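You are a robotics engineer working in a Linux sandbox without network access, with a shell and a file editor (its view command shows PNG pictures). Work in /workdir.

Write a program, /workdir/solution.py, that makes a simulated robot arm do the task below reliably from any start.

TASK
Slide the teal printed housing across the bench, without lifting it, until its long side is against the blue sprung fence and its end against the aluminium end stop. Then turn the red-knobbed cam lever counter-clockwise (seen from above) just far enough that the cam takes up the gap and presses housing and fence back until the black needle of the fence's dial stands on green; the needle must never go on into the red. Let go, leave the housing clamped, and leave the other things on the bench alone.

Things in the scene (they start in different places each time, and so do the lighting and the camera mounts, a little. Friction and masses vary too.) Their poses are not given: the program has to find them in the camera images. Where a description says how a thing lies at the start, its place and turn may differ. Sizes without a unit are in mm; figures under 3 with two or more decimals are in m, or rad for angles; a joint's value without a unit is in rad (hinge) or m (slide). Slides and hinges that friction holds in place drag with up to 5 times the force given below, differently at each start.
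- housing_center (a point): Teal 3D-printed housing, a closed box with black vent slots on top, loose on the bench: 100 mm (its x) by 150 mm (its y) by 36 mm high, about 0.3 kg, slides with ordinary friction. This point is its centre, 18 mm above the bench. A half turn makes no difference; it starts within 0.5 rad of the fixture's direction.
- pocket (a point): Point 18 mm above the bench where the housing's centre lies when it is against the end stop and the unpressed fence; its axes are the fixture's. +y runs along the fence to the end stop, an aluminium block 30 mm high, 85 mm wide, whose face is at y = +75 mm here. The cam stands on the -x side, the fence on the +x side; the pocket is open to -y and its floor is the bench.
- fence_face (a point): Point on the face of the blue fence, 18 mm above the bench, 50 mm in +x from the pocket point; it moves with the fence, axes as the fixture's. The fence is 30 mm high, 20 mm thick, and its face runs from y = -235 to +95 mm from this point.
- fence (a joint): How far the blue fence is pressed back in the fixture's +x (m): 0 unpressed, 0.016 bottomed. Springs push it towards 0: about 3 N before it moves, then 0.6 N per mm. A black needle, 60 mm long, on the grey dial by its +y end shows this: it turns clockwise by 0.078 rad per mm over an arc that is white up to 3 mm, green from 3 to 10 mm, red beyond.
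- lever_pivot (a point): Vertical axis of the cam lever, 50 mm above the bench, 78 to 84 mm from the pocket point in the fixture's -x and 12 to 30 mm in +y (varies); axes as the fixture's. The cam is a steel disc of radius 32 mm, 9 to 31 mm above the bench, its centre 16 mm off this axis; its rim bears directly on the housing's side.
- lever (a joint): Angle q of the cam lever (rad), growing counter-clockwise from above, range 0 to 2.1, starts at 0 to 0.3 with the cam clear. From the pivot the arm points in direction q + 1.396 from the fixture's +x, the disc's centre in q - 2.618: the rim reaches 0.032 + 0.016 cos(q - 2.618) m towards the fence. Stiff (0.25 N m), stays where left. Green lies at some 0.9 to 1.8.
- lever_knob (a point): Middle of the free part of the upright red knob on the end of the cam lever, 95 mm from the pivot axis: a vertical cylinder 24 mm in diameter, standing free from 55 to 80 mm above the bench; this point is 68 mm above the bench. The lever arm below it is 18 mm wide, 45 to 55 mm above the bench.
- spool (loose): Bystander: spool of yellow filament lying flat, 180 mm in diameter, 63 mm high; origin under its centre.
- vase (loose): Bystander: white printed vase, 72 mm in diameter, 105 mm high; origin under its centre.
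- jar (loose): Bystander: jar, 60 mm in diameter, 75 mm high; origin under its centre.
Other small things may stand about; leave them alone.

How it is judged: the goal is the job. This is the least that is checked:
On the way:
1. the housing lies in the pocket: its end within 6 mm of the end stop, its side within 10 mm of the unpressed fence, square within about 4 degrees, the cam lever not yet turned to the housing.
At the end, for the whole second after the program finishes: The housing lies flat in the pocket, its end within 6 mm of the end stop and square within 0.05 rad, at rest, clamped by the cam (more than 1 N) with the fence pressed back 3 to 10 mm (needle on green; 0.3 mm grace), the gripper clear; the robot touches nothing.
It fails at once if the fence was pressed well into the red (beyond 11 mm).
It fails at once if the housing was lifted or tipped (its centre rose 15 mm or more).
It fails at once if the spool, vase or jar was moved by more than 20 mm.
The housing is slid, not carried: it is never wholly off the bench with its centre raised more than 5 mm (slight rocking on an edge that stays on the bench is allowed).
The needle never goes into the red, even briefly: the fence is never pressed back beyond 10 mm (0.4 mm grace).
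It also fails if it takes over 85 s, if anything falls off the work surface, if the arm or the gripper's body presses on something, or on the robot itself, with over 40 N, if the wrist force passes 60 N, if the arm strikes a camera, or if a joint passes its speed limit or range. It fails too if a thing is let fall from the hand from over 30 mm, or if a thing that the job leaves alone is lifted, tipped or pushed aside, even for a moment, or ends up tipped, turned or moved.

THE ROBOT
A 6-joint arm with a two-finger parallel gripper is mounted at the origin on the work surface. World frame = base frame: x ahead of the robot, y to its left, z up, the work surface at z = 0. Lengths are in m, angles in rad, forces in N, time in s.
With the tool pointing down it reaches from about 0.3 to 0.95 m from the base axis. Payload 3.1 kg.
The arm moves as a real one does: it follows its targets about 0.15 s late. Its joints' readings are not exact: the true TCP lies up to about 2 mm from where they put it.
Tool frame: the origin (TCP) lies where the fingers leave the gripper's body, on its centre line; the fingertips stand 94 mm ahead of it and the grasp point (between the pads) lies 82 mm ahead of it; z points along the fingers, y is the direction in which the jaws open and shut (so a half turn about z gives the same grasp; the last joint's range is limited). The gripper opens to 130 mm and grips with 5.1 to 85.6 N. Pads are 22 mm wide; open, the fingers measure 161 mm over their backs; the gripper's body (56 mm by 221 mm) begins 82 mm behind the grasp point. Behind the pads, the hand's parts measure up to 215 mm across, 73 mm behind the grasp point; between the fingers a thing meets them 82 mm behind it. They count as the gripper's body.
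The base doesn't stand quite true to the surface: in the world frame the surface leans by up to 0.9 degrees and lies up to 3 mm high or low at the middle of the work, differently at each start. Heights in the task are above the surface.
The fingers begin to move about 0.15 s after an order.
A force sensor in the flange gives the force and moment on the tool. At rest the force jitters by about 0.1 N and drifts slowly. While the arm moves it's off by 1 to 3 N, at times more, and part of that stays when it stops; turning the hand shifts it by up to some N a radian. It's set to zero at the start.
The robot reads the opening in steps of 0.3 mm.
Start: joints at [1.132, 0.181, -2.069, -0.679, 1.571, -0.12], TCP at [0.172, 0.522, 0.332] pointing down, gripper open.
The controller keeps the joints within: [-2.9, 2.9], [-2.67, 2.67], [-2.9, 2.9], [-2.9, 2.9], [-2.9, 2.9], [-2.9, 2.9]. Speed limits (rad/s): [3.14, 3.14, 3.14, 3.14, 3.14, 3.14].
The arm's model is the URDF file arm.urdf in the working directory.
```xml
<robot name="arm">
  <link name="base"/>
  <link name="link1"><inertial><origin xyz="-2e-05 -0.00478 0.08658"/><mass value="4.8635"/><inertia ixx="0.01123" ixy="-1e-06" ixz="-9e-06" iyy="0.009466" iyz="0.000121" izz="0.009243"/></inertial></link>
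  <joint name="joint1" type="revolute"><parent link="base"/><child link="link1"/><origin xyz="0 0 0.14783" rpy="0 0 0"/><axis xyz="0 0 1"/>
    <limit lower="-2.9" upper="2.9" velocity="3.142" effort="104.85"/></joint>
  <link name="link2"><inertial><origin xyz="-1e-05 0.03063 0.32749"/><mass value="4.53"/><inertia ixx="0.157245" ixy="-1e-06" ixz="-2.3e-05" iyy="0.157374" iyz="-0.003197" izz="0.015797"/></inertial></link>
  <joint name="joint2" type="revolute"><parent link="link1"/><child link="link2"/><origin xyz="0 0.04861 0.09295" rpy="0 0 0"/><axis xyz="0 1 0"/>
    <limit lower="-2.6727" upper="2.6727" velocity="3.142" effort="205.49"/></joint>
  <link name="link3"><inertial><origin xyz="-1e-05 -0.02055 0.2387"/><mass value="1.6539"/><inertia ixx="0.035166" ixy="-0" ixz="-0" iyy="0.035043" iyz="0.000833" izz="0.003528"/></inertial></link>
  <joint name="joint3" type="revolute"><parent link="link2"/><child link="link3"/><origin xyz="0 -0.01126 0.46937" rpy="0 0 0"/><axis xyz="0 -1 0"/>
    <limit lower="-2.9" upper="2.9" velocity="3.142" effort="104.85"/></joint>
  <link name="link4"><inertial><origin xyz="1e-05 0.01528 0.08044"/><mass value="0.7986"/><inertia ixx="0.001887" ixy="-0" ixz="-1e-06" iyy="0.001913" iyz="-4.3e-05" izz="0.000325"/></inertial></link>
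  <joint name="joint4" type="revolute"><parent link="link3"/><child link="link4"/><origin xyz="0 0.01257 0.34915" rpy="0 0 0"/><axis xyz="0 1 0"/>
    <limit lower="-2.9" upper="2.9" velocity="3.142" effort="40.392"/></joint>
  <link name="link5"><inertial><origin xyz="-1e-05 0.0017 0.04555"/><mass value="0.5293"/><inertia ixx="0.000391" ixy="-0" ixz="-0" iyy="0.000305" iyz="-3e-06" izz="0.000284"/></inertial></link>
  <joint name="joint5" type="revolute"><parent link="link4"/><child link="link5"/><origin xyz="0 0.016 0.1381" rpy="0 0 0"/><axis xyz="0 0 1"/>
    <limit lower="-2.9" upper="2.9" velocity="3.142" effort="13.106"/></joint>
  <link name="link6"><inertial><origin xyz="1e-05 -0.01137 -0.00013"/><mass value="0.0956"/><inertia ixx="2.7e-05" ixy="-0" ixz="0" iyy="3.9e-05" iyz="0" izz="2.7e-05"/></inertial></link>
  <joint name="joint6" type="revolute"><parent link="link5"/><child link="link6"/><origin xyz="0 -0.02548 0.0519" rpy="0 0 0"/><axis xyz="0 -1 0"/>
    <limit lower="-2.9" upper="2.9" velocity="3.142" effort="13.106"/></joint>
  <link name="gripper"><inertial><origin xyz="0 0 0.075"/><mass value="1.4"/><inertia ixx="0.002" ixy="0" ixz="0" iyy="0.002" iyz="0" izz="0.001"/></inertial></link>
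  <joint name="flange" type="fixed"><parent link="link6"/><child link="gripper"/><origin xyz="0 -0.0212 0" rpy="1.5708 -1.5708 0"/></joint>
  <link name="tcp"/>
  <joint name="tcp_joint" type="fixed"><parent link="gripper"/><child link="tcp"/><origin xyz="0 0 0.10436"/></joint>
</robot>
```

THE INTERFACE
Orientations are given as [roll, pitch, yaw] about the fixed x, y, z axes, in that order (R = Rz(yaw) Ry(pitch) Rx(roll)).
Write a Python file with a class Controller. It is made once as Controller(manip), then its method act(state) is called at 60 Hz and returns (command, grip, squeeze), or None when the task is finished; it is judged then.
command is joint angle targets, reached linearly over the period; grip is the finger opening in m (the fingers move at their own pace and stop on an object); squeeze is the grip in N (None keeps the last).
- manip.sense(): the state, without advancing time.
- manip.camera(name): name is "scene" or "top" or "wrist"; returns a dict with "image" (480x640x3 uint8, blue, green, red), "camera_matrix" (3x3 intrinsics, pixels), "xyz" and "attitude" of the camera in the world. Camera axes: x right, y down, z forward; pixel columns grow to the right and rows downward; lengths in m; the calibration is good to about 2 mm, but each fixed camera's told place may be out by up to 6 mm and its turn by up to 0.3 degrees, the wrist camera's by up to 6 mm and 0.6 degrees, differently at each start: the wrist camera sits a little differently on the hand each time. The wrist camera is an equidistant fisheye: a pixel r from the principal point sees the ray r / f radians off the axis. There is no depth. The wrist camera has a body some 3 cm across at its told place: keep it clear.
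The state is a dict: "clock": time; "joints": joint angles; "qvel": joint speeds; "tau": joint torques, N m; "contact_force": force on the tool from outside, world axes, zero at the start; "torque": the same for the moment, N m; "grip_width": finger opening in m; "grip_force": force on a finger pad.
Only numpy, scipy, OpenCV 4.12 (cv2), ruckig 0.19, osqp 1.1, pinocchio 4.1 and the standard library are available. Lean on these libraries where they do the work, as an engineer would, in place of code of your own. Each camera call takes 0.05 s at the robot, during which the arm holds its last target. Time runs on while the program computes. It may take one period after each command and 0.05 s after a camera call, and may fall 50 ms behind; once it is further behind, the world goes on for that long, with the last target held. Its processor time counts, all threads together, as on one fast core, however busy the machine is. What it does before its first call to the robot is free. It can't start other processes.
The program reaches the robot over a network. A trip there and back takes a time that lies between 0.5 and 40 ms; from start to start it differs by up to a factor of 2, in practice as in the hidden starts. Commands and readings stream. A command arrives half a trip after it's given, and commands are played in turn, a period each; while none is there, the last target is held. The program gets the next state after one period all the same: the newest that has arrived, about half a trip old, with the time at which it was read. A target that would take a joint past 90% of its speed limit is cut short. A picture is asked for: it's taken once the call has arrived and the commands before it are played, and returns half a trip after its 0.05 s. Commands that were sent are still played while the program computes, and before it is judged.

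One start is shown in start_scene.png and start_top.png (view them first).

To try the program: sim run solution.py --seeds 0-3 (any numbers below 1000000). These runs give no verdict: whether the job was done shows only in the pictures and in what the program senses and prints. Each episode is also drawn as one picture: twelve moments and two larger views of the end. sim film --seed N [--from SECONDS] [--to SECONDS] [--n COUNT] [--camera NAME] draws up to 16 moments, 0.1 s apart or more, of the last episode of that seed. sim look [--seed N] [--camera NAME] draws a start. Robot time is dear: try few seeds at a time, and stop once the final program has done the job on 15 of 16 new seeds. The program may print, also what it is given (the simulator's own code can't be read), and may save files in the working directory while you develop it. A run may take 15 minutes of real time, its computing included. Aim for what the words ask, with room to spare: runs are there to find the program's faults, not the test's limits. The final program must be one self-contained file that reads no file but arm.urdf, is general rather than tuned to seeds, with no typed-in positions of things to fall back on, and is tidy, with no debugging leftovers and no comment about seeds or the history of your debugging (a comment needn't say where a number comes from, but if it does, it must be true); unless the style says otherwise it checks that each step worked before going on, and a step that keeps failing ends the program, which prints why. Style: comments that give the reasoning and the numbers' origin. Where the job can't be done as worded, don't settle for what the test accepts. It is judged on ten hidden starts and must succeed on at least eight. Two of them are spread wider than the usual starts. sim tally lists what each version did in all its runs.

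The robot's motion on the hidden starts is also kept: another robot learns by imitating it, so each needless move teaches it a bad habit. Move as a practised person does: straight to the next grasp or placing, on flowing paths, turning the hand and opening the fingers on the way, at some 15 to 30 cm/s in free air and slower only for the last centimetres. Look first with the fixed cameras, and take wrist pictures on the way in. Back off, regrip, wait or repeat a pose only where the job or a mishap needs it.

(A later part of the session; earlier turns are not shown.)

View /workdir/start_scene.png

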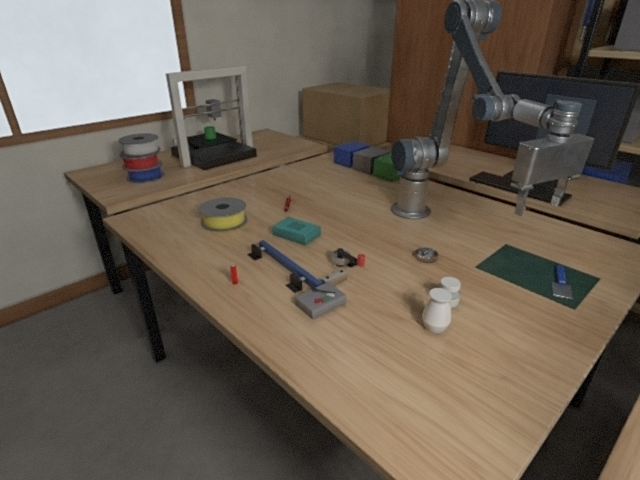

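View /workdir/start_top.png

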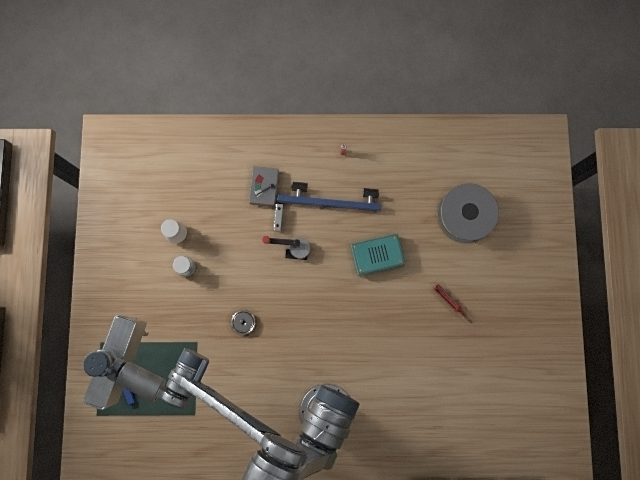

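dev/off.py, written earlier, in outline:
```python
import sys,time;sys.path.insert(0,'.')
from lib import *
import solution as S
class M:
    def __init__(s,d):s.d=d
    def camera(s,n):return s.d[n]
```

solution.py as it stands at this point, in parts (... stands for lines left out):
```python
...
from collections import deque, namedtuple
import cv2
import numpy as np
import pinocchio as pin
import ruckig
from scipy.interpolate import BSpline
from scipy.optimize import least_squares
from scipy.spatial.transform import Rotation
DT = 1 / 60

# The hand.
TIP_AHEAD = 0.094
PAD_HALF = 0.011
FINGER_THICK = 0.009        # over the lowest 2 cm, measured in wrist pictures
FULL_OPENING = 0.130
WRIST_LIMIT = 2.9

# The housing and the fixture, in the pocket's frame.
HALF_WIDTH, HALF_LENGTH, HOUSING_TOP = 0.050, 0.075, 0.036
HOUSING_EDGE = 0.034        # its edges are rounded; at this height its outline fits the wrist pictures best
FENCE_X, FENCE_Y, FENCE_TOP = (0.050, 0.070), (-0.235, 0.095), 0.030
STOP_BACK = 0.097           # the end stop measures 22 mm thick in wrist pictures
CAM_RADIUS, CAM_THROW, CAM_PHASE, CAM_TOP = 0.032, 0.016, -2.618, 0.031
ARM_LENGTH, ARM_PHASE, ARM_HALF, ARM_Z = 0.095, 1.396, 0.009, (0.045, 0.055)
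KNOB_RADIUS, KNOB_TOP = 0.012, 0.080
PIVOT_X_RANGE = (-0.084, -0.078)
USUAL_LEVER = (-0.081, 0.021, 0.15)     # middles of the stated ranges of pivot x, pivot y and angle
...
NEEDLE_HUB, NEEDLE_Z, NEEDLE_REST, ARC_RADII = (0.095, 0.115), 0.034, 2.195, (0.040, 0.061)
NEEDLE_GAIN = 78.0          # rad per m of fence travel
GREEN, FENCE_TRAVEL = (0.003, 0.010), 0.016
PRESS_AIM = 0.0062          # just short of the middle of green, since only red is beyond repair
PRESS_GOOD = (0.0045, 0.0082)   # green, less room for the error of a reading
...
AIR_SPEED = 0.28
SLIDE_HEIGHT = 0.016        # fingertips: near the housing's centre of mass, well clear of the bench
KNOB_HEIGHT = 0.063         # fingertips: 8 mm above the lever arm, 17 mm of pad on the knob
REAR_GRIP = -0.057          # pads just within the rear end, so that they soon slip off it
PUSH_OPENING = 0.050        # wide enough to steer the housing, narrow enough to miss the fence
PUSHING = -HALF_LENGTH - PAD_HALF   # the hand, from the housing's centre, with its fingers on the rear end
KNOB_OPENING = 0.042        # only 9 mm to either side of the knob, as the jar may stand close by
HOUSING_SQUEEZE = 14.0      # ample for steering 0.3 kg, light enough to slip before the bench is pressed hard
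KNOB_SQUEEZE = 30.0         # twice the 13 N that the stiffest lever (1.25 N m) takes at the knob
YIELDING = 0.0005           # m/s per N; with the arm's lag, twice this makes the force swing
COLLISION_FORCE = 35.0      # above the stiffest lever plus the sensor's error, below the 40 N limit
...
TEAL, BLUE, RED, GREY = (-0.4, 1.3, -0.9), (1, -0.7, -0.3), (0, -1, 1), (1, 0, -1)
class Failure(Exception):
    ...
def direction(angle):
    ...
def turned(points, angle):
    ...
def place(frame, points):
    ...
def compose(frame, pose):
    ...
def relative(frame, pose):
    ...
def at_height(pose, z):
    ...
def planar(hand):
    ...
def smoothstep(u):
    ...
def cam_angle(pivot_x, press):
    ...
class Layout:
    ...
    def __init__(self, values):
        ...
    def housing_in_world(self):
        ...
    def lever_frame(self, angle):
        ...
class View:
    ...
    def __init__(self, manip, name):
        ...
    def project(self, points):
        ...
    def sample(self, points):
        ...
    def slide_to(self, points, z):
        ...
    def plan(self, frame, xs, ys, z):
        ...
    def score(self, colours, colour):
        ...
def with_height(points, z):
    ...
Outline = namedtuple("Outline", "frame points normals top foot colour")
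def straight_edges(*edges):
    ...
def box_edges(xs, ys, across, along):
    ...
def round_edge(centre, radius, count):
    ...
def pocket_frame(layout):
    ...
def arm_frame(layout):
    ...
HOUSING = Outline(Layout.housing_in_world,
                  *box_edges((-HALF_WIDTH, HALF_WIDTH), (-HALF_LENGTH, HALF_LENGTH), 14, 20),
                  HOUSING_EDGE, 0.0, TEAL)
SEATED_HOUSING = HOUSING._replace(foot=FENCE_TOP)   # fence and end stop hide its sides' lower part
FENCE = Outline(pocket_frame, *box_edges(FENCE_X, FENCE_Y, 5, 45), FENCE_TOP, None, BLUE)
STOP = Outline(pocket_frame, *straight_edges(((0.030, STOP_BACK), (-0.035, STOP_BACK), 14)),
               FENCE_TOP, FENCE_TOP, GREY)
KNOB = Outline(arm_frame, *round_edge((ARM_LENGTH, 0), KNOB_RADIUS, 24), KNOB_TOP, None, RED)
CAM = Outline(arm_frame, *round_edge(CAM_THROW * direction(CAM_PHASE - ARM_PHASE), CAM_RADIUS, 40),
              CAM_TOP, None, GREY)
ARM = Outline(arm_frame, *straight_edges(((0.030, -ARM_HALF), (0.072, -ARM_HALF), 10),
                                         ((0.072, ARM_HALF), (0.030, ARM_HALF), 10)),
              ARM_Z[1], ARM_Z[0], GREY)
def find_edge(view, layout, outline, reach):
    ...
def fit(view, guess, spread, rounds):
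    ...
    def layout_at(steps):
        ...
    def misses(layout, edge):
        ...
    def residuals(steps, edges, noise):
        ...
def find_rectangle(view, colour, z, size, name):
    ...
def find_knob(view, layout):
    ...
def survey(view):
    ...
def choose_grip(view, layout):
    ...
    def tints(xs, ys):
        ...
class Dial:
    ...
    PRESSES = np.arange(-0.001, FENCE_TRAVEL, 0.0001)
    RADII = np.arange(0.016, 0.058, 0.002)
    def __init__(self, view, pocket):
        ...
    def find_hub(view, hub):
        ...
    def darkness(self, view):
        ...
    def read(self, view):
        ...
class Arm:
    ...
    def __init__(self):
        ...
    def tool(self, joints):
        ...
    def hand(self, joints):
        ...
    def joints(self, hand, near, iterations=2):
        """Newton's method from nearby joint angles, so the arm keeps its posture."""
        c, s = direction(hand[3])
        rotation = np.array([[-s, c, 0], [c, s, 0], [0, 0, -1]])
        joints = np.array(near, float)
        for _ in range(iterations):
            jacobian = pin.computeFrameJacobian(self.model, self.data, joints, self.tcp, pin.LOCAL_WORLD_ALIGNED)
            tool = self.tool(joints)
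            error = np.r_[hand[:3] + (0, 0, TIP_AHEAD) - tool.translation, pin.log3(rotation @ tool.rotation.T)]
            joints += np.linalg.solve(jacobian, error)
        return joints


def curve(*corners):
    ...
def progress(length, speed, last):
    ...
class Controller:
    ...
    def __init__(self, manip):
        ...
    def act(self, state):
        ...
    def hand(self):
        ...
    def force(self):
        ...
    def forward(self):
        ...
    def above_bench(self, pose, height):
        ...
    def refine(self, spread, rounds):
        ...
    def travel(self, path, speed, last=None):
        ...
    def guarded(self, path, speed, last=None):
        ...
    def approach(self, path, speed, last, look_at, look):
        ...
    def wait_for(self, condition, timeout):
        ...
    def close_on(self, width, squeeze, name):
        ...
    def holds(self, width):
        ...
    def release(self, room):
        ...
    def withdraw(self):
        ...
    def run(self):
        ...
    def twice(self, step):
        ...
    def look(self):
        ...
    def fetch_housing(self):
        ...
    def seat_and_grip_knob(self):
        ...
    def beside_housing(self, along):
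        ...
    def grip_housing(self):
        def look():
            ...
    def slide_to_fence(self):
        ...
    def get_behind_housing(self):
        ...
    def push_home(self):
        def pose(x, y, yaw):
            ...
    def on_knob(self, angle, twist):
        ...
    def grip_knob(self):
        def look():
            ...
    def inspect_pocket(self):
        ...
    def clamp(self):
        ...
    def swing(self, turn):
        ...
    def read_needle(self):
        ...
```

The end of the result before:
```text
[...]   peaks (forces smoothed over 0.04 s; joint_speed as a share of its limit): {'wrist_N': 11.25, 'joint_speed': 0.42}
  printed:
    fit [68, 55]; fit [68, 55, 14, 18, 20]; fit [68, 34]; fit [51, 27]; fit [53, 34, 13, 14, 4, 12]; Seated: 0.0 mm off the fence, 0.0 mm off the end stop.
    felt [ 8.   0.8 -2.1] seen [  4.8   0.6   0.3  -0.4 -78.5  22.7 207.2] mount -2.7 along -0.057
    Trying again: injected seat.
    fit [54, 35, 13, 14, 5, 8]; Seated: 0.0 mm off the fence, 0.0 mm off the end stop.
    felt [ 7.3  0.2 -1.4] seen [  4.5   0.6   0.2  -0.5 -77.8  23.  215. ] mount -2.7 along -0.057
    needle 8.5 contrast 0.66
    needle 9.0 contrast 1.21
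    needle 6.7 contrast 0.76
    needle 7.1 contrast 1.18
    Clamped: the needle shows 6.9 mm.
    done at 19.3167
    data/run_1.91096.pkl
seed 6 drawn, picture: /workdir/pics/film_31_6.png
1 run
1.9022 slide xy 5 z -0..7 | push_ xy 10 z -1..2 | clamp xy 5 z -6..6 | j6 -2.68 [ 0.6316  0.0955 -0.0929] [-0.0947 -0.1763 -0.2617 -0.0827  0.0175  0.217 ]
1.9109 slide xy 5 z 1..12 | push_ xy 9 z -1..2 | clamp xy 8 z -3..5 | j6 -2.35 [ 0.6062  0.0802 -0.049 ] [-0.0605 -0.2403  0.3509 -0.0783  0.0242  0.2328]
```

```bash
cd /workdir; python - <<'E'
s=open('solution.py').read()
def rep(a,b):
    global s
    assert s.count(a)==1,a
    s=s.replace(a,b)
rep('''        joints = np.array(near, float)
''','''        # Close to the base the elbow cannot fold enough for an upright hand, so the hand leans outwards.
        radius = np.hypot(*hand[:2])
        lean = max(0.0, UPRIGHT_RADIUS - radius) / 0.3      # the wrist is some 0.3 m from the fingertips
        rotation = pin.exp3(lean * np.array([-hand[1], hand[0], 0]) / radius) @ rotation
        position = hand[:3] - TIP_AHEAD * rotation[:, 2]
        joints = np.array(near, float)
''')
rep("hand[:3] + (0, 0, TIP_AHEAD) - tool.translation","position - tool.translation")
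rep("WRIST_LIMIT = 2.9\n","WRIST_LIMIT = 2.9\nUPRIGHT_RADIUS = 0.35       # by the arm's model, the elbow is here within 0.1 rad of its limit\n")
open('solution.py','w').write(s)
E
cat > dev/m11.py <<'E'
from off import *
A=S.Arm()
for z in(.016,.063,.115,.19):
    q=np.array([0,.5,-2.3,-1.2,1.57,-1.57]);r=[]
    for x in np.arange(.42,.265,-.01):
        q=A.joints(np.array([x,0,z,0]),q,5);r.append(q[2])
    print(z,np.round(r,2),A.hand(q))
for f in sorted(glob.glob('data/run*')):
    L,P=pickle.load(open(f,'rb'));print('%.2f/%.2f'%(min(l[1]['joints'][2] for l in L),min(np.hypot(*l[2][:2]) for l in L)),end=' ')
E
python dev/m11.py
```

```text
0.016 [-2.67 -2.7  -2.73 -2.76 -2.79 -2.83 -2.86 -2.9  -2.9  -2.9  -2.9  -2.9  -2.9  -2.9  -2.9  -2.89] [0.27  0.    0.016 0.   ]
0.063 [-2.64 -2.67 -2.7  -2.73 -2.76 -2.79 -2.82 -2.85 -2.85 -2.84 -2.84 -2.83 -2.83 -2.82 -2.81 -2.81] [ 0.27  -0.     0.063  0.   ]
0.115 [-2.58 -2.61 -2.63 -2.66 -2.68 -2.71 -2.74 -2.76 -2.75 -2.75 -2.74 -2.73 -2.72 -2.71 -2.7  -2.7 ] [ 0.27   0.     0.115 -0.   ]
0.19 [-2.46 -2.48 -2.5  -2.52 -2.54 -2.56 -2.58 -2.6  -2.59 -2.58 -2.57 -2.56 -2.55 -2.54 -2.53 -2.52] [ 0.27 -0.    0.19  0.  ]
-2.55/0.37 -2.52/0.42 -2.72/0.37 -2.45/0.41 -2.46/0.40 -2.46/0.40 -2.60/0.43 -2.46/0.42 -2.49/0.39 -2.41/0.42 -2.48/0.40 -2.49/0.39 -2.47/0.39 -2.80/0.37 -2.80/0.30 -2.56/0.36 -2.55/0.36
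```

```bash
cd /workdir; python - <<'E'
s=open('solution.py').read()
def rep(a,b):
    global s
    assert s.count(a)==1,a
    s=s.replace(a,b)
rep("UPRIGHT_RADIUS = 0.35       # by the arm's model, the elbow is here within 0.1 rad of its limit\n","""# Fingertip heights, and how close to the base an upright hand may come there: by the arm's model
# this keeps the elbow 0.05 rad from its limit.
UPRIGHT_REACH = ((0.016, 0.063, 0.115, 0.190), (0.364, 0.351, 0.325, 0.270))
""")
rep("max(0.0, UPRIGHT_RADIUS - radius) / 0.3      # the wrist is some 0.3 m from the fingertips","max(0.0, np.interp(hand[2], *UPRIGHT_REACH) - radius) / 0.3  # the wrist is 0.3 m from the tips")
open('solution.py','w').write(s)
E
python dev/m11.py | head -4
cat > dev/fold.py <<'E'
_C=Controller
class Controller(_C):
    def run(s):
        for path in ([(.42,0,.2,0),(.36,-.05,.063,0)],[(.295,-.05,.063,1.)],[(.33,-.05,.02,0)]):
            yield from s.travel(curve(s.target,*map(np.array,path)),.25)
            for _ in range(30): yield
            print(np.round(s.hand-s.target,4),np.round(s.state['joints'],3),np.round(s.state['tau'],1))
E
cat solution.py dev/fold.py > dev/logged.py; sim run dev/logged.py --seeds 1; cp pics/$(ls -t pics | grep film | head -1) pics/f.png
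```

View /workdir/pics/f.png

```bash
cd /workdir; cat solution.py; awk 'length>115' solution.py
```

```text
0.016 [-2.67 -2.7  -2.73 -2.76 -2.79 -2.83 -2.85 -2.85 -2.85 -2.85 -2.85 -2.85 -2.85 -2.85 -2.84 -2.84] [0.27  0.    0.016 0.   ]
0.063 [-2.64 -2.67 -2.7  -2.73 -2.76 -2.79 -2.82 -2.85 -2.84 -2.84 -2.84 -2.83 -2.82 -2.82 -2.81 -2.8 ] [ 0.27   0.     0.063 -0.   ]
0.115 [-2.58 -2.61 -2.63 -2.66 -2.68 -2.71 -2.74 -2.76 -2.79 -2.81 -2.82 -2.81 -2.8  -2.79 -2.78 -2.77] [ 0.27   0.     0.115 -0.   ]
0.19 [-2.46 -2.48 -2.5  -2.52 -2.54 -2.56 -2.58 -2.6  -2.62 -2.64 -2.65 -2.67 -2.68 -2.7  -2.71 -2.72] [ 0.27 -0.    0.19 -0.  ]
seed 1: ran (7.84 s)
  peaks (forces smoothed over 0.04 s; joint_speed as a share of its limit): {'wrist_N': 1.89, 'joint_speed': 0.64}
  printed:
    [ 0.0001 -0.0009  0.0003 -0.0008] [-0.322  0.501 -2.807 -1.739  1.57  -1.892] [  1.9 -13.8  -0.2  -5.6   0.3  -0. ]
    [-0.0001  0.0003 -0.0001 -0.0244] [-0.362  0.325 -2.823 -1.408  1.538 -2.9  ] [ -1.8 -19.7   6.8  -2.9  -0.3  -0.3]
    [ 0.0006 -0.0004  0.0001 -0.0006] [-0.336  0.686 -2.852 -1.872  1.553 -1.905] [  1.9 -15.9  -3.2  -5.4   0.2   0.2]
seed 1 drawn, picture: /workdir/pics/film_32_1.png
1 run
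```

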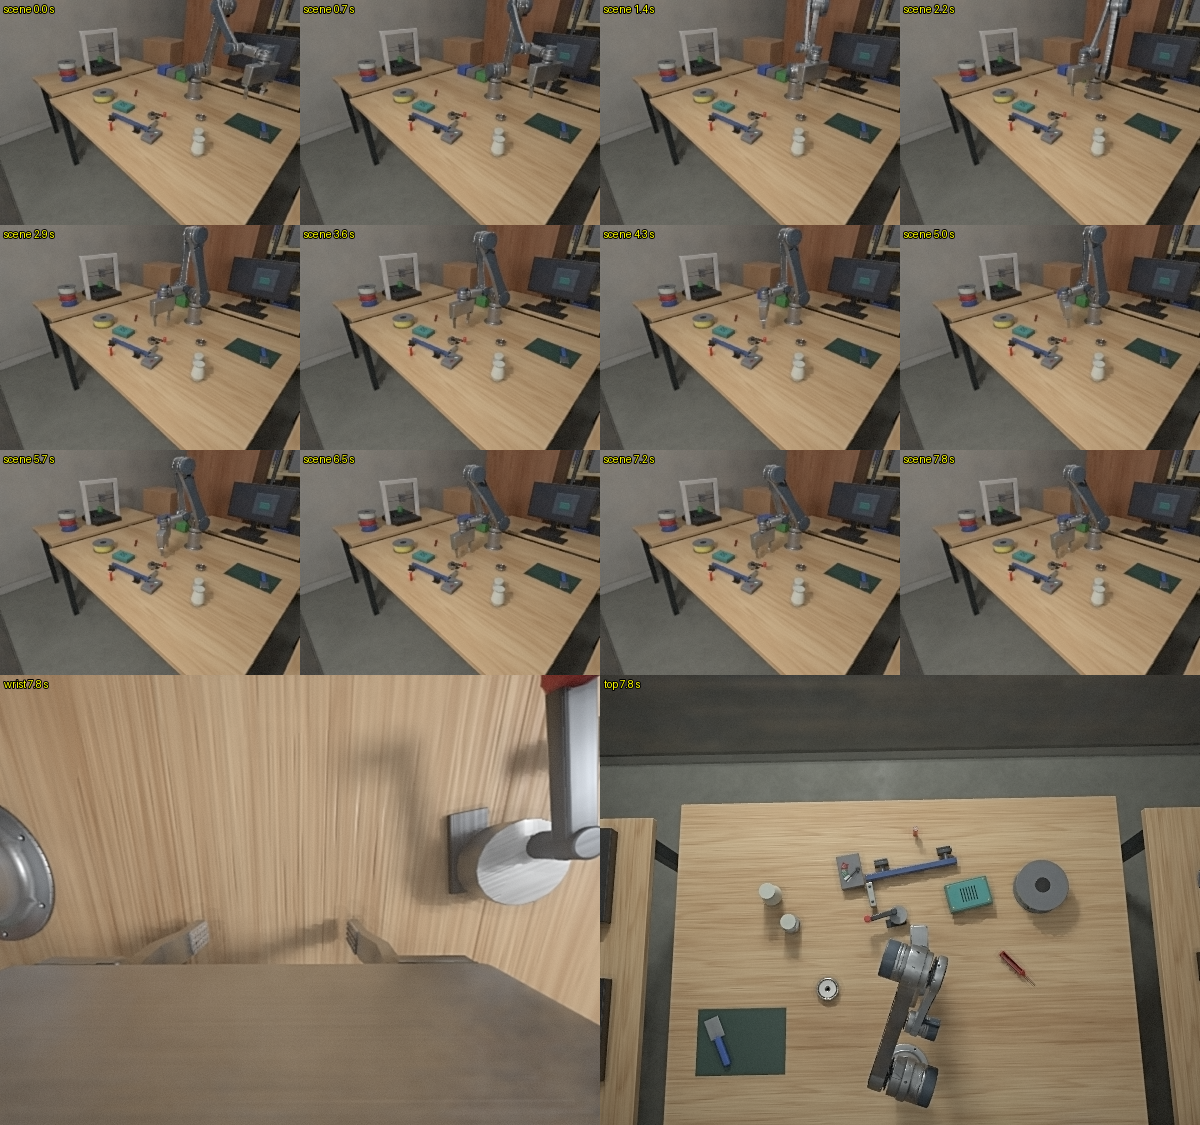

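```text
"""Slide the housing into the fixture's pocket and clamp it with the cam lever.

1. The top camera finds fence, housing and lever; wrist pictures on the way in refine them.
2. The housing is gripped across its rear end and slid up to the fence. A finger is then between
   the two, so the fingers slip off the rear end and push it the rest of the way to the end stop.
3. The knob is gripped and swung to the angle at which the measured cam puts the needle on green.
4. The fixed cameras read the needle, and the hand lets go.

Units are m, rad, N and s. A planar pose is (x, y, yaw). A hand pose is (x, y, z, yaw) of the point
between the fingertips, pointing down; the jaws close along its x and the camera sits on its +y side.
Numbers are from the task's description unless they are said to be measured or are margins.
"""
from collections import deque, namedtuple

import cv2
import numpy as np
import pinocchio as pin
import ruckig
from scipy.interpolate import BSpline
from scipy.optimize import least_squares
from scipy.spatial.transform import Rotation

DT = 1 / 60

# The hand.
TIP_AHEAD = 0.094
PAD_HALF = 0.011
FINGER_THICK = 0.009        # over the lowest 2 cm, measured in wrist pictures
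FULL_OPENING = 0.130
WRIST_LIMIT = 2.9
# Fingertip heights, and how close to the base an upright hand may come there: by the arm's model
# this keeps the elbow 0.05 rad from its limit.
UPRIGHT_REACH = ((0.016, 0.063, 0.115, 0.190), (0.364, 0.351, 0.325, 0.270))

# The housing and the fixture, in the pocket's frame.
HALF_WIDTH, HALF_LENGTH, HOUSING_TOP = 0.050, 0.075, 0.036
HOUSING_EDGE = 0.034        # its edges are rounded; at this height its outline fits the wrist pictures best
FENCE_X, FENCE_Y, FENCE_TOP = (0.050, 0.070), (-0.235, 0.095), 0.030
STOP_BACK = 0.097           # the end stop measures 22 mm thick in wrist pictures
CAM_RADIUS, CAM_THROW, CAM_PHASE, CAM_TOP = 0.032, 0.016, -2.618, 0.031
ARM_LENGTH, ARM_PHASE, ARM_HALF, ARM_Z = 0.095, 1.396, 0.009, (0.045, 0.055)
KNOB_RADIUS, KNOB_TOP = 0.012, 0.080
PIVOT_X_RANGE = (-0.084, -0.078)
USUAL_LEVER = (-0.081, 0.021, 0.15)     # middles of the stated ranges of pivot x, pivot y and angle

# The dial. Hub, rest direction and the arc's radii are measured in wrist pictures.
NEEDLE_HUB, NEEDLE_Z, NEEDLE_REST, ARC_RADII = (0.095, 0.115), 0.034, 2.195, (0.040, 0.061)
NEEDLE_GAIN = 78.0          # rad per m of fence travel
GREEN, FENCE_TRAVEL = (0.003, 0.010), 0.016
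PRESS_AIM = 0.0062          # just short of the middle of green, since only red is beyond repair
PRESS_GOOD = (0.0045, 0.0082)   # green, less room for the error of a reading

# Choices.
AIR_SPEED = 0.28
SLIDE_HEIGHT = 0.016        # fingertips: near the housing's centre of mass, well clear of the bench
KNOB_HEIGHT = 0.063         # fingertips: 8 mm above the lever arm, 17 mm of pad on the knob
REAR_GRIP = -0.057          # pads just within the rear end, so that they soon slip off it
PUSH_OPENING = 0.050        # wide enough to steer the housing, narrow enough to miss the fence
PUSHING = -HALF_LENGTH - PAD_HALF   # the hand, from the housing's centre, with its fingers on the rear end
KNOB_OPENING = 0.042        # only 9 mm to either side of the knob, as the jar may stand close by
HOUSING_SQUEEZE = 14.0      # ample for steering 0.3 kg, light enough to slip before the bench is pressed hard
KNOB_SQUEEZE = 30.0         # twice the 13 N that the stiffest lever (1.25 N m) takes at the knob
YIELDING = 0.0005           # m/s per N; with the arm's lag, twice this makes the force swing
COLLISION_FORCE = 35.0      # above the stiffest lever plus the sensor's error, below the 40 N limit

# Weights on (blue, green, red) that score a part above what surrounds it. They sum to zero, so
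# white glare does not count.
TEAL, BLUE, RED, GREY = (-0.4, 1.3, -0.9), (1, -0.7, -0.3), (0, -1, 1), (1, 0, -1)


class Failure(Exception):
    """A step cannot be completed; the message says why."""


# ---------------------------------------------------------------- planar geometry

def direction(angle):
    return np.array([np.cos(angle), np.sin(angle)])


def turned(points, angle):
    c, s = np.cos(angle), np.sin(angle)
    return np.asarray(points) @ np.array([[c, s], [-s, c]])


def place(frame, points):
    """Points given in a frame, in the frame's parent."""
    return frame[:2] + turned(points, frame[2])


def compose(frame, pose):
    return np.array([*place(frame, pose[:2]), frame[2] + pose[2]])


def relative(frame, pose):
    return np.array([*turned(pose[:2] - frame[:2], -frame[2]), pose[2] - frame[2]])


def at_height(pose, z):
    return np.array([pose[0], pose[1], z, pose[2]])


def planar(hand):
    return hand[[0, 1, 3]]


def smoothstep(u):
    """Minimum-jerk blend from 0 to 1."""
    u = np.clip(u, 0, 1)
    return u ** 3 * (10 - 15 * u + 6 * u * u)


def cam_angle(pivot_x, press):
    """Lever angle at which cam and housing press the fence back by `press`."""
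    reach = -HALF_WIDTH - pivot_x + press
    return -CAM_PHASE - np.arccos(np.clip((reach - CAM_RADIUS) / CAM_THROW, -1, 1))


class Layout:
    """Where things are: the pocket and bench height in the world, the rest in the pocket's frame."""

    def __init__(self, values):
        self.values = np.array(values, float)
        self.pocket = self.values[0:3]
        self.bench = self.values[3:4]
        self.housing = self.values[4:7]
        self.lever = self.values[7:10]      # pivot x, pivot y, angle

    def housing_in_world(self):
        return compose(self.pocket, self.housing)

    def lever_frame(self, angle):
        """Frame in the world at the pivot, with x along the lever's arm."""
        return compose(self.pocket, [*self.lever[:2], angle + ARM_PHASE])


# ---------------------------------------------------------------- seeing

class View:
    """One picture and the geometry of the camera that took it."""

    def __init__(self, manip, name):
        shot = manip.camera(name)
        matrix = np.asarray(shot["camera_matrix"])
        self.image = shot["image"]
        self.focal, self.centre = np.diag(matrix)[:2], matrix[:2, 2]
        self.origin = np.array(shot["xyz"], float)
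        self.rotation = Rotation.from_euler("xyz", shot["attitude"]).as_matrix()
        self.brightness = self.image[::8, ::8].mean()
        self.fisheye = name == "wrist"
        # The gripper's body fills the wrist picture from about row 320 down.
        self.last_row = 310 if self.fisheye else self.image.shape[0] - 2

    def project(self, points):
        p = (points - self.origin) @ self.rotation
        if self.fisheye:
            off_axis = np.hypot(p[..., 0], p[..., 1]) + 1e-12
            scale = np.arctan2(off_axis, p[..., 2]) / off_axis
        else:
            scale = 1 / p[..., 2]
        return p[..., :2] * scale[..., None] * self.focal + self.centre

    def sample(self, points):
        """Colours at a 2-D array of world points, and whether each is in the picture."""
        uv = self.project(points).astype(np.float32)
        inside = np.all((uv > 1) & (uv < (self.image.shape[1] - 2, self.last_row)), axis=-1)
        return cv2.remap(self.image, uv, None, cv2.INTER_LINEAR).astype(np.float32), inside

    def slide_to(self, points, z):
        """Where the sight lines through world points cross height z."""
        rays = points - self.origin
        return self.origin[:2] + rays[:, :2] * ((z - self.origin[2]) / rays[:, 2])[:, None]

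    def plan(self, frame, xs, ys, z):
        """The picture laid flat at height z, on a grid in a frame: rows along ys, columns along xs."""
        colours, inside = self.sample(with_height(place(frame, np.dstack(np.meshgrid(xs, ys))), z))
        return colours * inside[..., None]

    def score(self, colours, colour):
        return colours @ np.float32(colour) / self.brightness


def with_height(points, z):
    return np.concatenate([points, np.broadcast_to(z, points.shape[:-1])[..., None]], axis=-1)


# Points on a part's upper edge with outward normals, in the frame that `frame(layout)` gives.
# Where the camera sees the part's side, its colour ends at height `foot` instead of `top`; sides
# that half mirror the bench have no clear end (foot None) and are skipped.
Outline = namedtuple("Outline", "frame points normals top foot colour")


def straight_edges(*edges):
    """Points and normals for (start, end, count) edges, the part lying to their left."""
    points, normals = [], []
    for start, end, count in edges:
        along = np.subtract(end, start)
        points.append(np.linspace(start, end, count))
        normals.append(np.tile(turned(along / np.linalg.norm(along), -np.pi / 2), (count, 1)))
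    return np.vstack(points), np.vstack(normals)


def box_edges(xs, ys, across, along):
    """A rectangle's edges, stopping short of the corners, which blur rounds off."""
    (x0, x1), (y0, y1), m = xs, ys, 0.006
    return straight_edges(((x0 + m, y0), (x1 - m, y0), across), ((x1, y0 + m), (x1, y1 - m), along),
                          ((x1 - m, y1), (x0 + m, y1), across), ((x0, y1 - m), (x0, y0 + m), along))


def round_edge(centre, radius, count):
    normals = direction(np.linspace(0, 2 * np.pi, count, endpoint=False)).T
    return centre + radius * normals, normals


def pocket_frame(layout):
    return layout.pocket


def arm_frame(layout):
    return layout.lever_frame(layout.lever[2])


HOUSING = Outline(Layout.housing_in_world,
                  *box_edges((-HALF_WIDTH, HALF_WIDTH), (-HALF_LENGTH, HALF_LENGTH), 14, 20),
                  HOUSING_EDGE, 0.0, TEAL)
SEATED_HOUSING = HOUSING._replace(foot=FENCE_TOP)   # fence and end stop hide its sides' lower part
FENCE = Outline(pocket_frame, *box_edges(FENCE_X, FENCE_Y, 5, 45), FENCE_TOP, None, BLUE)
STOP = Outline(pocket_frame, *straight_edges(((0.030, STOP_BACK), (-0.035, STOP_BACK), 14)),
               FENCE_TOP, FENCE_TOP, GREY)
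KNOB = Outline(arm_frame, *round_edge((ARM_LENGTH, 0), KNOB_RADIUS, 24), KNOB_TOP, None, RED)
CAM = Outline(arm_frame, *round_edge(CAM_THROW * direction(CAM_PHASE - ARM_PHASE), CAM_RADIUS, 40),
              CAM_TOP, None, GREY)
ARM = Outline(arm_frame, *straight_edges(((0.030, -ARM_HALF), (0.072, -ARM_HALF), 10),
                                         ((0.072, ARM_HALF), (0.030, ARM_HALF), 10)),
              ARM_Z[1], ARM_Z[0], GREY)


def find_edge(view, layout, outline, reach):
    """Search `reach` to either side of an outline for the steepest fall of its colour.

    Returns the part of the outline that was found, its heights, and the world points where it was.
    """
    frame = outline.frame(layout)
    points, normals = place(frame, outline.points), turned(outline.normals, frame[2])
    distance = view.origin[2] - outline.top
    pixel = distance / view.focal[0]
    side_seen = np.sum((view.origin[:2] - points) * normals, axis=1) / distance > 0.03
    heights = np.where(side_seen, outline.top if outline.foot is None else outline.foot, outline.top)

    # The fall is taken over six half-pixel steps, about the width of a colour edge in these pictures.
    half = int(reach / (pixel / 2)) + 5
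    offsets = np.arange(-half, half + 1) * pixel / 2
    lines = points[:, None] + normals[:, None] * offsets[:, None]
    colours, inside = view.sample(with_height(lines, (heights + layout.bench)[:, None]))
    level = view.score(colours, outline.colour)
    fall = (level[:, :-6] - level[:, 6:]) * (inside[:, :-6] & inside[:, 6:])
    rows, best = np.arange(len(fall)), np.argmax(fall[:, 1:-1], axis=1) + 1
    before, peak, after = (fall[rows, best + k] for k in (-1, 0, 1))
    found = (peak > 0.08) & (peak >= before) & (peak >= after) & (before > 0) & (after > 0)
    if outline.foot is None:
        found &= ~side_seen
    between = 0.5 * (after - before) / np.maximum(2 * peak - before - after, 1e-6)
    shift = offsets[best + 3] + between * pixel / 2
    seen = with_height(points + normals * shift[:, None], heights + layout.bench)
    return (outline._replace(points=outline.points[found], normals=outline.normals[found]),
            heights[found], seen[found])


def fit(view, guess, spread, rounds):
    """Fit the layout to a picture's edges, holding each value to its guess within its `spread`.

    `rounds` lists (outlines, search reach), from coarse to fine. Returns the layout and, for each
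    outline of the last round, how many edge points lie on it.
    """
    spread = np.asarray(spread)
    free = spread > 0
    pixel = view.origin[2] / view.focal[0]

    def layout_at(steps):
        values = guess.values.copy()
        values[free] += steps * spread[free]
        return Layout(values)

    def misses(layout, edge):
        outline, heights, seen = edge
        frame = outline.frame(layout)
        local = turned(view.slide_to(seen, heights + layout.bench) - frame[:2], -frame[2])
        return np.sum((local - outline.points) * outline.normals, axis=1)

    def residuals(steps, edges, noise):
        layout = layout_at(steps)
        miss = np.concatenate([misses(layout, edge) for edge in edges]) / noise
        # A Cauchy loss on the edges alone: fingers and neighbouring parts give false ones.
        return np.concatenate([np.sign(miss) * np.sqrt(np.log1p(miss ** 2)), steps])

    steps = np.zeros(free.sum())
    for outlines, reach in rounds:
        edges = [find_edge(view, layout_at(steps), outline, reach) for outline in outlines]
        steps = least_squares(residuals, steps, args=(edges, max(pixel, reach / 3)), max_nfev=8, ftol=1e-2).x
    layout = layout_at(steps)
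    return layout, [int(np.sum(np.abs(misses(layout, edge)) < 2 * pixel)) for edge in edges]


def find_rectangle(view, colour, z, size, name):
    """Pose, with y along its length, of the rectangle of a size that stands out most in a colour.

    A matched filter needs no colour threshold, which glare on a part would defeat.
    """
    cell = 0.005
    xs, ys = np.arange(0.15, 1.05, cell), np.arange(-0.65, 0.65, cell)     # around the arm's reach
    # Wood scores far below grey; cutting that off keeps grey things from standing out on it.
    level = np.maximum(view.score(view.plan(np.zeros(3), xs, ys, z), colour), -0.08)
    half = int(np.hypot(*size) / 2 / cell) + 4
    grid = np.dstack(np.meshgrid(*[np.arange(-half, half + 1) * cell] * 2))
    best, pose = 0.12, None     # a grey rectangle would reach 0.08
    for yaw in np.arange(0, np.pi, 0.05):
        outside = (np.abs(turned(grid, -yaw)) - np.divide(size, 2)).max(axis=-1)
        part, border = np.clip(0.5 - outside / cell, 0, 1), (outside > cell / 2) & (outside < 3 * cell)
        kernel = np.float32(part / part.sum() - border / border.sum())
        _, contrast, _, (column, row) = cv2.minMaxLoc(cv2.filter2D(level, -1, kernel))
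        if contrast > best:
            best, pose = contrast, np.array([xs[column], ys[row], yaw])
    if pose is None:
        raise Failure(f"the top camera does not show the {name}")
    return pose


def find_knob(view, layout):
    """The reddest spot near where the lever's stated ranges put the knob, in the pocket's frame."""
< truncated lines 330-549 >
... A radian of turn counts as 0.1 m, about the distance from the hand's axis to its ends.
        lengths = np.r_[0, np.cumsum(np.linalg.norm(np.diff(path, axis=0) * (1, 1, 1, 0.1), axis=1))]
        self.give = np.zeros(4)
        for done in progress(lengths[-1], speed, last):
            self.target = np.array([np.interp(done, lengths, axis) for axis in path.T]) + self.give
            yield lengths[-1] - done

    def guarded(self, path, speed, last=None):
        """The same, but stopping where the hand is if it runs into something."""
        for left in self.travel(path, speed, last):
            force = np.linalg.norm(self.force)
            if force > COLLISION_FORCE:
                self.target = self.hand
                raise Failure(f"the hand met an unexpected force of {force:.0f} N")
            yield left

    def approach(self, path, speed, last, look_at, look):
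        """Follow a path, call `look` for a better goal `look_at` before its end, and veer onto that."""
        correction = None
        for left in self.guarded(path, speed, last):
            if correction is None and left < look_at:
                correction, look_at = look() - path[-1], left
            if correction is not None:
                # Done within 60% of the way left, before the fingers come down beside anything.
                self.give = correction * smoothstep((1 - left / look_at) / 0.6)
            yield

    def wait_for(self, condition, timeout):
        for _ in range(round(timeout / DT)):
            if condition():
                return True
            yield
        return False

    def close_on(self, width, squeeze, name):
        self.opening, self.squeeze = width - 0.012, squeeze
        yield from self.wait_for(lambda: self.state["grip_width"] < width + 0.020, 0.6)
        self.unloaded = self.force
        if not (yield from self.wait_for(lambda: self.holds(width), 1.0)):
            raise Failure(f"the fingers stopped at {self.state['grip_width'] * 1000:.0f} mm, not on the {name}")
        self.target[2] = self.hand[2]   # or the arm would press on towards the height it had not reached

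    def holds(self, width):
        return abs(self.state["grip_width"] - width) < 0.003 and self.state["grip_force"] > 0.6 * self.squeeze

    def release(self, room):
        """Open by `room`, and wait until the pads have come away."""
        width = self.state["grip_width"]
        self.opening = min(width + room, FULL_OPENING)
        yield from self.wait_for(lambda: self.state["grip_width"] > min(width + 0.003, FULL_OPENING - 0.001), 1.0)

    def withdraw(self):
        """Let go and rise until the fingertips are 35 mm above the knob, the fixture's highest part."""
        if self.state["grip_force"] > 0.6 * self.squeeze:
            yield from self.release(KNOB_OPENING - 2 * KNOB_RADIUS)
        clear = at_height(planar(self.target), KNOB_TOP + 0.035)
        if clear[2] > self.target[2]:
            yield from self.travel(curve(self.target, clear), 0.2)

    # ------------------------------------------------------------ the job

    def run(self):
        try:
            for step in (self.look, self.fetch_housing, self.seat_and_grip_knob):
                yield from self.twice(step)
            yield from self.clamp()
        except Failure as failure:
            print(f"Stopped: {failure}.")
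        yield from self.withdraw()

    def twice(self, step):
        try:
            yield from step()
        except Failure as failure:
            print(f"Trying again: {failure}.")
            yield from self.withdraw()
            yield from step()

    def look(self):
        top, scene = View(self.manip, "top"), View(self.manip, "scene")
        self.layout = survey(top)
        self.grip_along = choose_grip(top, self.layout)
        self.dials = {"top": Dial(top, self.layout.pocket), "scene": Dial(scene, self.layout.pocket)}
        yield

    def fetch_housing(self):
        yield from self.grip_housing()
        yield from self.slide_to_fence()

    def seat_and_grip_knob(self):
        if self.seated_at is None:
            yield from self.get_behind_housing()
            yield from self.push_home()
        yield from self.grip_knob()

    def beside_housing(self, along):
        """Hand at sliding height on the housing's centre line, square to it."""
        return self.above_bench(compose(self.layout.housing_in_world(), [0, along, 0]), SLIDE_HEIGHT)

    def grip_housing(self):
        def look():
            parts = (HOUSING, FENCE)
            spread = (0.012, 0.012, 0.02, 0.005, 0.002, 0.002, 0.02, 0, 0, 0)
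            layout, (on_housing, _) = self.refine(spread, [(parts, 0.022), (parts, 0.006), (parts, 0.003)])
            if on_housing < 25:
                raise Failure("the wrist camera does not show the housing where it was expected")
            self.layout = layout
            return self.beside_housing(self.grip_along)

        # The fingertips cross the bench at about 0.2 m, far above the vase, the tallest thing (0.105 m),
        # and curve down onto the housing.
        self.opening = FULL_OPENING
        goal = self.beside_housing(self.grip_along)
        crossing = at_height(planar(goal + 0.25 * (self.target - goal)), 0.20)
        path = curve(self.target, crossing, goal + (0, 0, 0.16, 0), goal + (0, 0, 0.08, 0), goal)
        yield from self.approach(path, AIR_SPEED, (0.09, 0.13), 0.090, look)
        yield from self.close_on(2 * HALF_WIDTH, HOUSING_SQUEEZE, "housing")

    def slide_to_fence(self):
        parts = (HOUSING, FENCE)
        spread = (0.004, 0, 0.01, 0.003, 0.006, 0.002, 0.03, 0, 0, 0)
        layout, (on_housing, _) = self.refine(spread, [(parts, 0.010), (parts, 0.003)])
        if on_housing < 15:
            raise Failure("the wrist camera does not show the housing in the hand")
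        # The jaws have centred the housing, so any offset seen along them is the camera's own.
        hand = planar(self.hand)
        offset = relative(layout.housing_in_world(), hand)[0]
        self.mount_error += offset
        layout.pocket[:2] += offset * direction(hand[2])
        self.layout = layout
        held = relative(hand, layout.housing_in_world())

        # Stop with 8 mm for the finger to open and to err beside the fence, and with the nose turned
        # in to about 4 mm from it, so as to pass the cam, which leaves a gap of at least 7 mm.
        yaw = -0.10
        parked = np.array([-FINGER_THICK - 0.008 - held[1] * np.sin(yaw), -0.130, yaw])
        goal = compose(compose(layout.pocket, parked), relative(held, np.zeros(3)))
        for _ in self.guarded(curve(self.target, at_height(goal, self.target[2])), 0.15):
            # Lean on the bench with 5 N, more than the sensor errs by, so that the housing follows
            # the bench's slope instead of being carried.
            self.give[2] += YIELDING * (self.force[2] - self.unloaded[2] - 5.0) * DT
            layout.housing[:] = relative(layout.pocket, compose(planar(self.target), held))
            yield
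        if not self.holds(2 * HALF_WIDTH):
            raise Failure("the housing slipped from the fingers")
        yield from self.release(0.009)

    def get_behind_housing(self):
        behind = self.beside_housing(PUSHING - 0.010)   # 10 mm allows for the wrist camera's error
        corners = [self.target, behind]
        if self.target[2] > HOUSING_TOP:    # a second try comes from above
            self.opening = PUSH_OPENING
            corners[1:1] = [at_height(planar(behind), z) for z in (self.target[2], KNOB_TOP)]
        for left in self.guarded(curve(*corners), 0.15):
            if left < 0.002:    # the fingers answer as late as the arm does
                self.opening = PUSH_OPENING
            yield
        if not (yield from self.wait_for(lambda: self.state["grip_width"] < 2 * HALF_WIDTH - 0.005, 1.0)):
            raise Failure("the fingers did not come free of the housing's rear end")

    def push_home(self):
        def pose(x, y, yaw):
            return self.above_bench(compose(self.layout.pocket, [x, y, yaw]), SLIDE_HEIGHT)

        # Two fingers on the rear end steer the housing. They straighten it only gradually, so that its
        # nose keeps to the fence while its rear closes in. They slip sideways (4 to 7 mm measured) more
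        # easily than the fence gives, so they go 8 mm past the pocket's centre line. The end stop is
        # felt for from 10 mm before to 12 mm after its expected place.
        x, y, yaw = relative(self.layout.pocket, planar(self.target))
        way, past, early, late = PUSHING - y, 0.008, 0.010, 0.012
        path = curve(self.target, pose(x + 0.002, y + 0.2 * way, yaw), pose(past - 0.003, y + 0.7 * way, yaw / 5),
                     pose(past, y + 0.9 * way, 0), pose(past, PUSHING + late, 0))
        recent = deque([-self.force[:2] @ self.forward], maxlen=30)
        blocked = False
        for left in self.guarded(path, 0.13, last=(early + late, 0.022)):
            # Sliding takes about 2 N, and at speed the sensor errs by 3 N more.
            push = -self.force[:2] @ self.forward
            blocked = push > np.median(recent) + (6.0 if left < early + late else 12.0)
            if blocked:
                break
            recent.append(push)
            yield

        # The target runs ahead of the hand; taking it back ends the pressing.
        hand = planar(self.hand)
        self.target[:2] += self.forward * ((hand[:2] - self.target[:2]) @ self.forward)
        housing = compose(hand, [0, -PUSHING, 0])
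        self.layout.housing[:] = relative(self.layout.pocket, housing)
        if not blocked or self.layout.housing[1] < -0.015:
            yield from self.travel(curve(self.target, self.beside_housing(PUSHING - 0.010)), 0.1)
            raise Failure("the housing jammed before the end stop" if blocked else "the end stop was not felt")
        self.seated_at = housing[:2]

    def on_knob(self, angle, twist):
        """Hand on the knob, its jaws closing along the knob's travel but for `twist`."""
        pose = compose(self.layout.lever_frame(angle), [ARM_LENGTH, 0, twist - np.pi / 2])
        return self.above_bench(pose, KNOB_HEIGHT)

    def grip_knob(self):
        def look():
            self.inspect_pocket()
            return self.on_knob(self.layout.lever[2], twist)

        # The hand turns with the knob, so it starts twisted back if the last joint would run out
        # before the furthest turn that any cam needs.
        furthest = self.on_knob(cam_angle(PIVOT_X_RANGE[0], PRESS_AIM) + 0.05, 0)
        twist = min(0.0, self.arm.joints(furthest, self.joints, 12)[5] + WRIST_LIMIT - 0.05)
        goal = self.on_knob(self.layout.lever[2], twist)
        # The fingers leave the housing backwards: rubbing up its end could lift it.
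        back = np.r_[self.seated_at + (PUSHING - 0.018) * self.forward, self.layout.pocket[2]]
        path = curve(self.target, at_height(back, self.target[2]), at_height(back, 0.115),
                     goal + (0, 0, 0.080, 0), goal + (0, 0, 0.045, 0), goal)
        self.opening = KNOB_OPENING
        yield from self.approach(path, 0.24, (0.04, 0.10), 0.120, look)
        yield from self.close_on(2 * KNOB_RADIUS, KNOB_SQUEEZE, "knob")

    def inspect_pocket(self):
        """Check that the housing is seated, and measure the lever against it."""
        self.layout.housing[:] = 0
        coarse = (SEATED_HOUSING, FENCE, KNOB)
        fine = coarse + (STOP, CAM, ARM)
        spread = (0.006, 0.008, 0.02, 0.004, 0.004, 0.004, 0.03, 0.002, 0.003, 0.04)
        layout, (on_housing, on_fence, on_knob, *_) = self.refine(
            spread, [(coarse, 0.012), (fine, 0.005), (fine, 0.0025)])
        if on_housing < 15 or on_fence < 6 or on_knob < 6:
            raise Failure("the wrist camera does not show the housing, fence and knob as expected")
        # Where the fingers felt the housing tells the camera's error along the fence.
        layout.pocket[:2] += self.forward * ((self.seated_at - layout.housing_in_world()[:2]) @ self.forward)
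        self.layout = layout
        x, y, yaw = layout.housing
        # Limits inside the job's 10 mm, 6 mm and 0.07 rad. The cam takes up a small gap to the fence.
        if x < -0.008 or y < -0.003 or abs(yaw) > 0.04:
            self.seated_at = None
            raise Failure(f"the housing lies {-x * 1000:.0f} mm off the fence and {-y * 1000:.0f} mm off the "
                          f"end stop, turned by {yaw:.2f} rad")
        print(f"Seated: {max(0, -x) * 1000:.1f} mm off the fence, {max(0, -y) * 1000:.1f} mm off the end stop.")

    def clamp(self):
        pivot_x = np.clip(self.layout.lever[0], *PIVOT_X_RANGE)
        aim = cam_angle(pivot_x, PRESS_AIM)
        turn = aim - self.layout.lever[2]
        for _ in range(3):
            yield from self.swing(turn)
            press = self.read_needle()
            if PRESS_GOOD[0] < press < PRESS_GOOD[1]:
                print(f"Clamped: the needle shows {press * 1000:.1f} mm.")
                return
            turn = aim - cam_angle(pivot_x, press)
        raise Failure(f"the needle stays at {press * 1000:.1f} mm")

    def swing(self, turn):
        """Carry the gripped knob round the pivot, and let the arm catch up."""
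        pivot = self.layout.lever_frame(0)
        grip = relative(pivot, planar(self.target))
        path = np.array([at_height(compose(pivot + (0, 0, part), grip), self.target[2])
                         for part in np.linspace(0, turn, 100)])
        for _ in self.guarded(path, 0.17, last=(0.03, 0.08)):
            # The lever sets the knob's radius and height, so the hand gives way in both. Sideways the
            # first 5 N are ignored: turning the hand shifts the reading by that much.
            load = self.force - self.unloaded
            outward = (self.target[:2] - pivot[:2]) / ARM_LENGTH
            pull = load[:2] @ outward
            self.give[:3] += YIELDING * np.r_[outward * (pull - np.clip(pull, -5, 5)), load[2]] * DT
            yield
        yield from self.wait_for(lambda: np.abs(self.state["qvel"]).max() < 0.1, 0.6)
        if not self.holds(2 * KNOB_RADIUS):
            raise Failure("the knob slipped from the fingers")

    def read_needle(self):
        """The fence's travel, from two of three witnesses: both fixed cameras and the cam's geometry.

        A single false reading could otherwise send the lever on into the red.
        """
        readings = [dial.read(View(self.manip, name)) for name, dial in self.dials.items()]
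        clear = [press for press, contrast in readings if contrast > 0.4]
        if len(clear) == 2 and np.ptp(clear) < 0.002:
            return np.mean(clear)
        likely = [press for press in clear if abs(press - PRESS_AIM) < 0.0025]
        if not likely:
            raise Failure("the needle cannot be read with confidence")
        return min(likely, key=lambda press: abs(press - PRESS_AIM))
```

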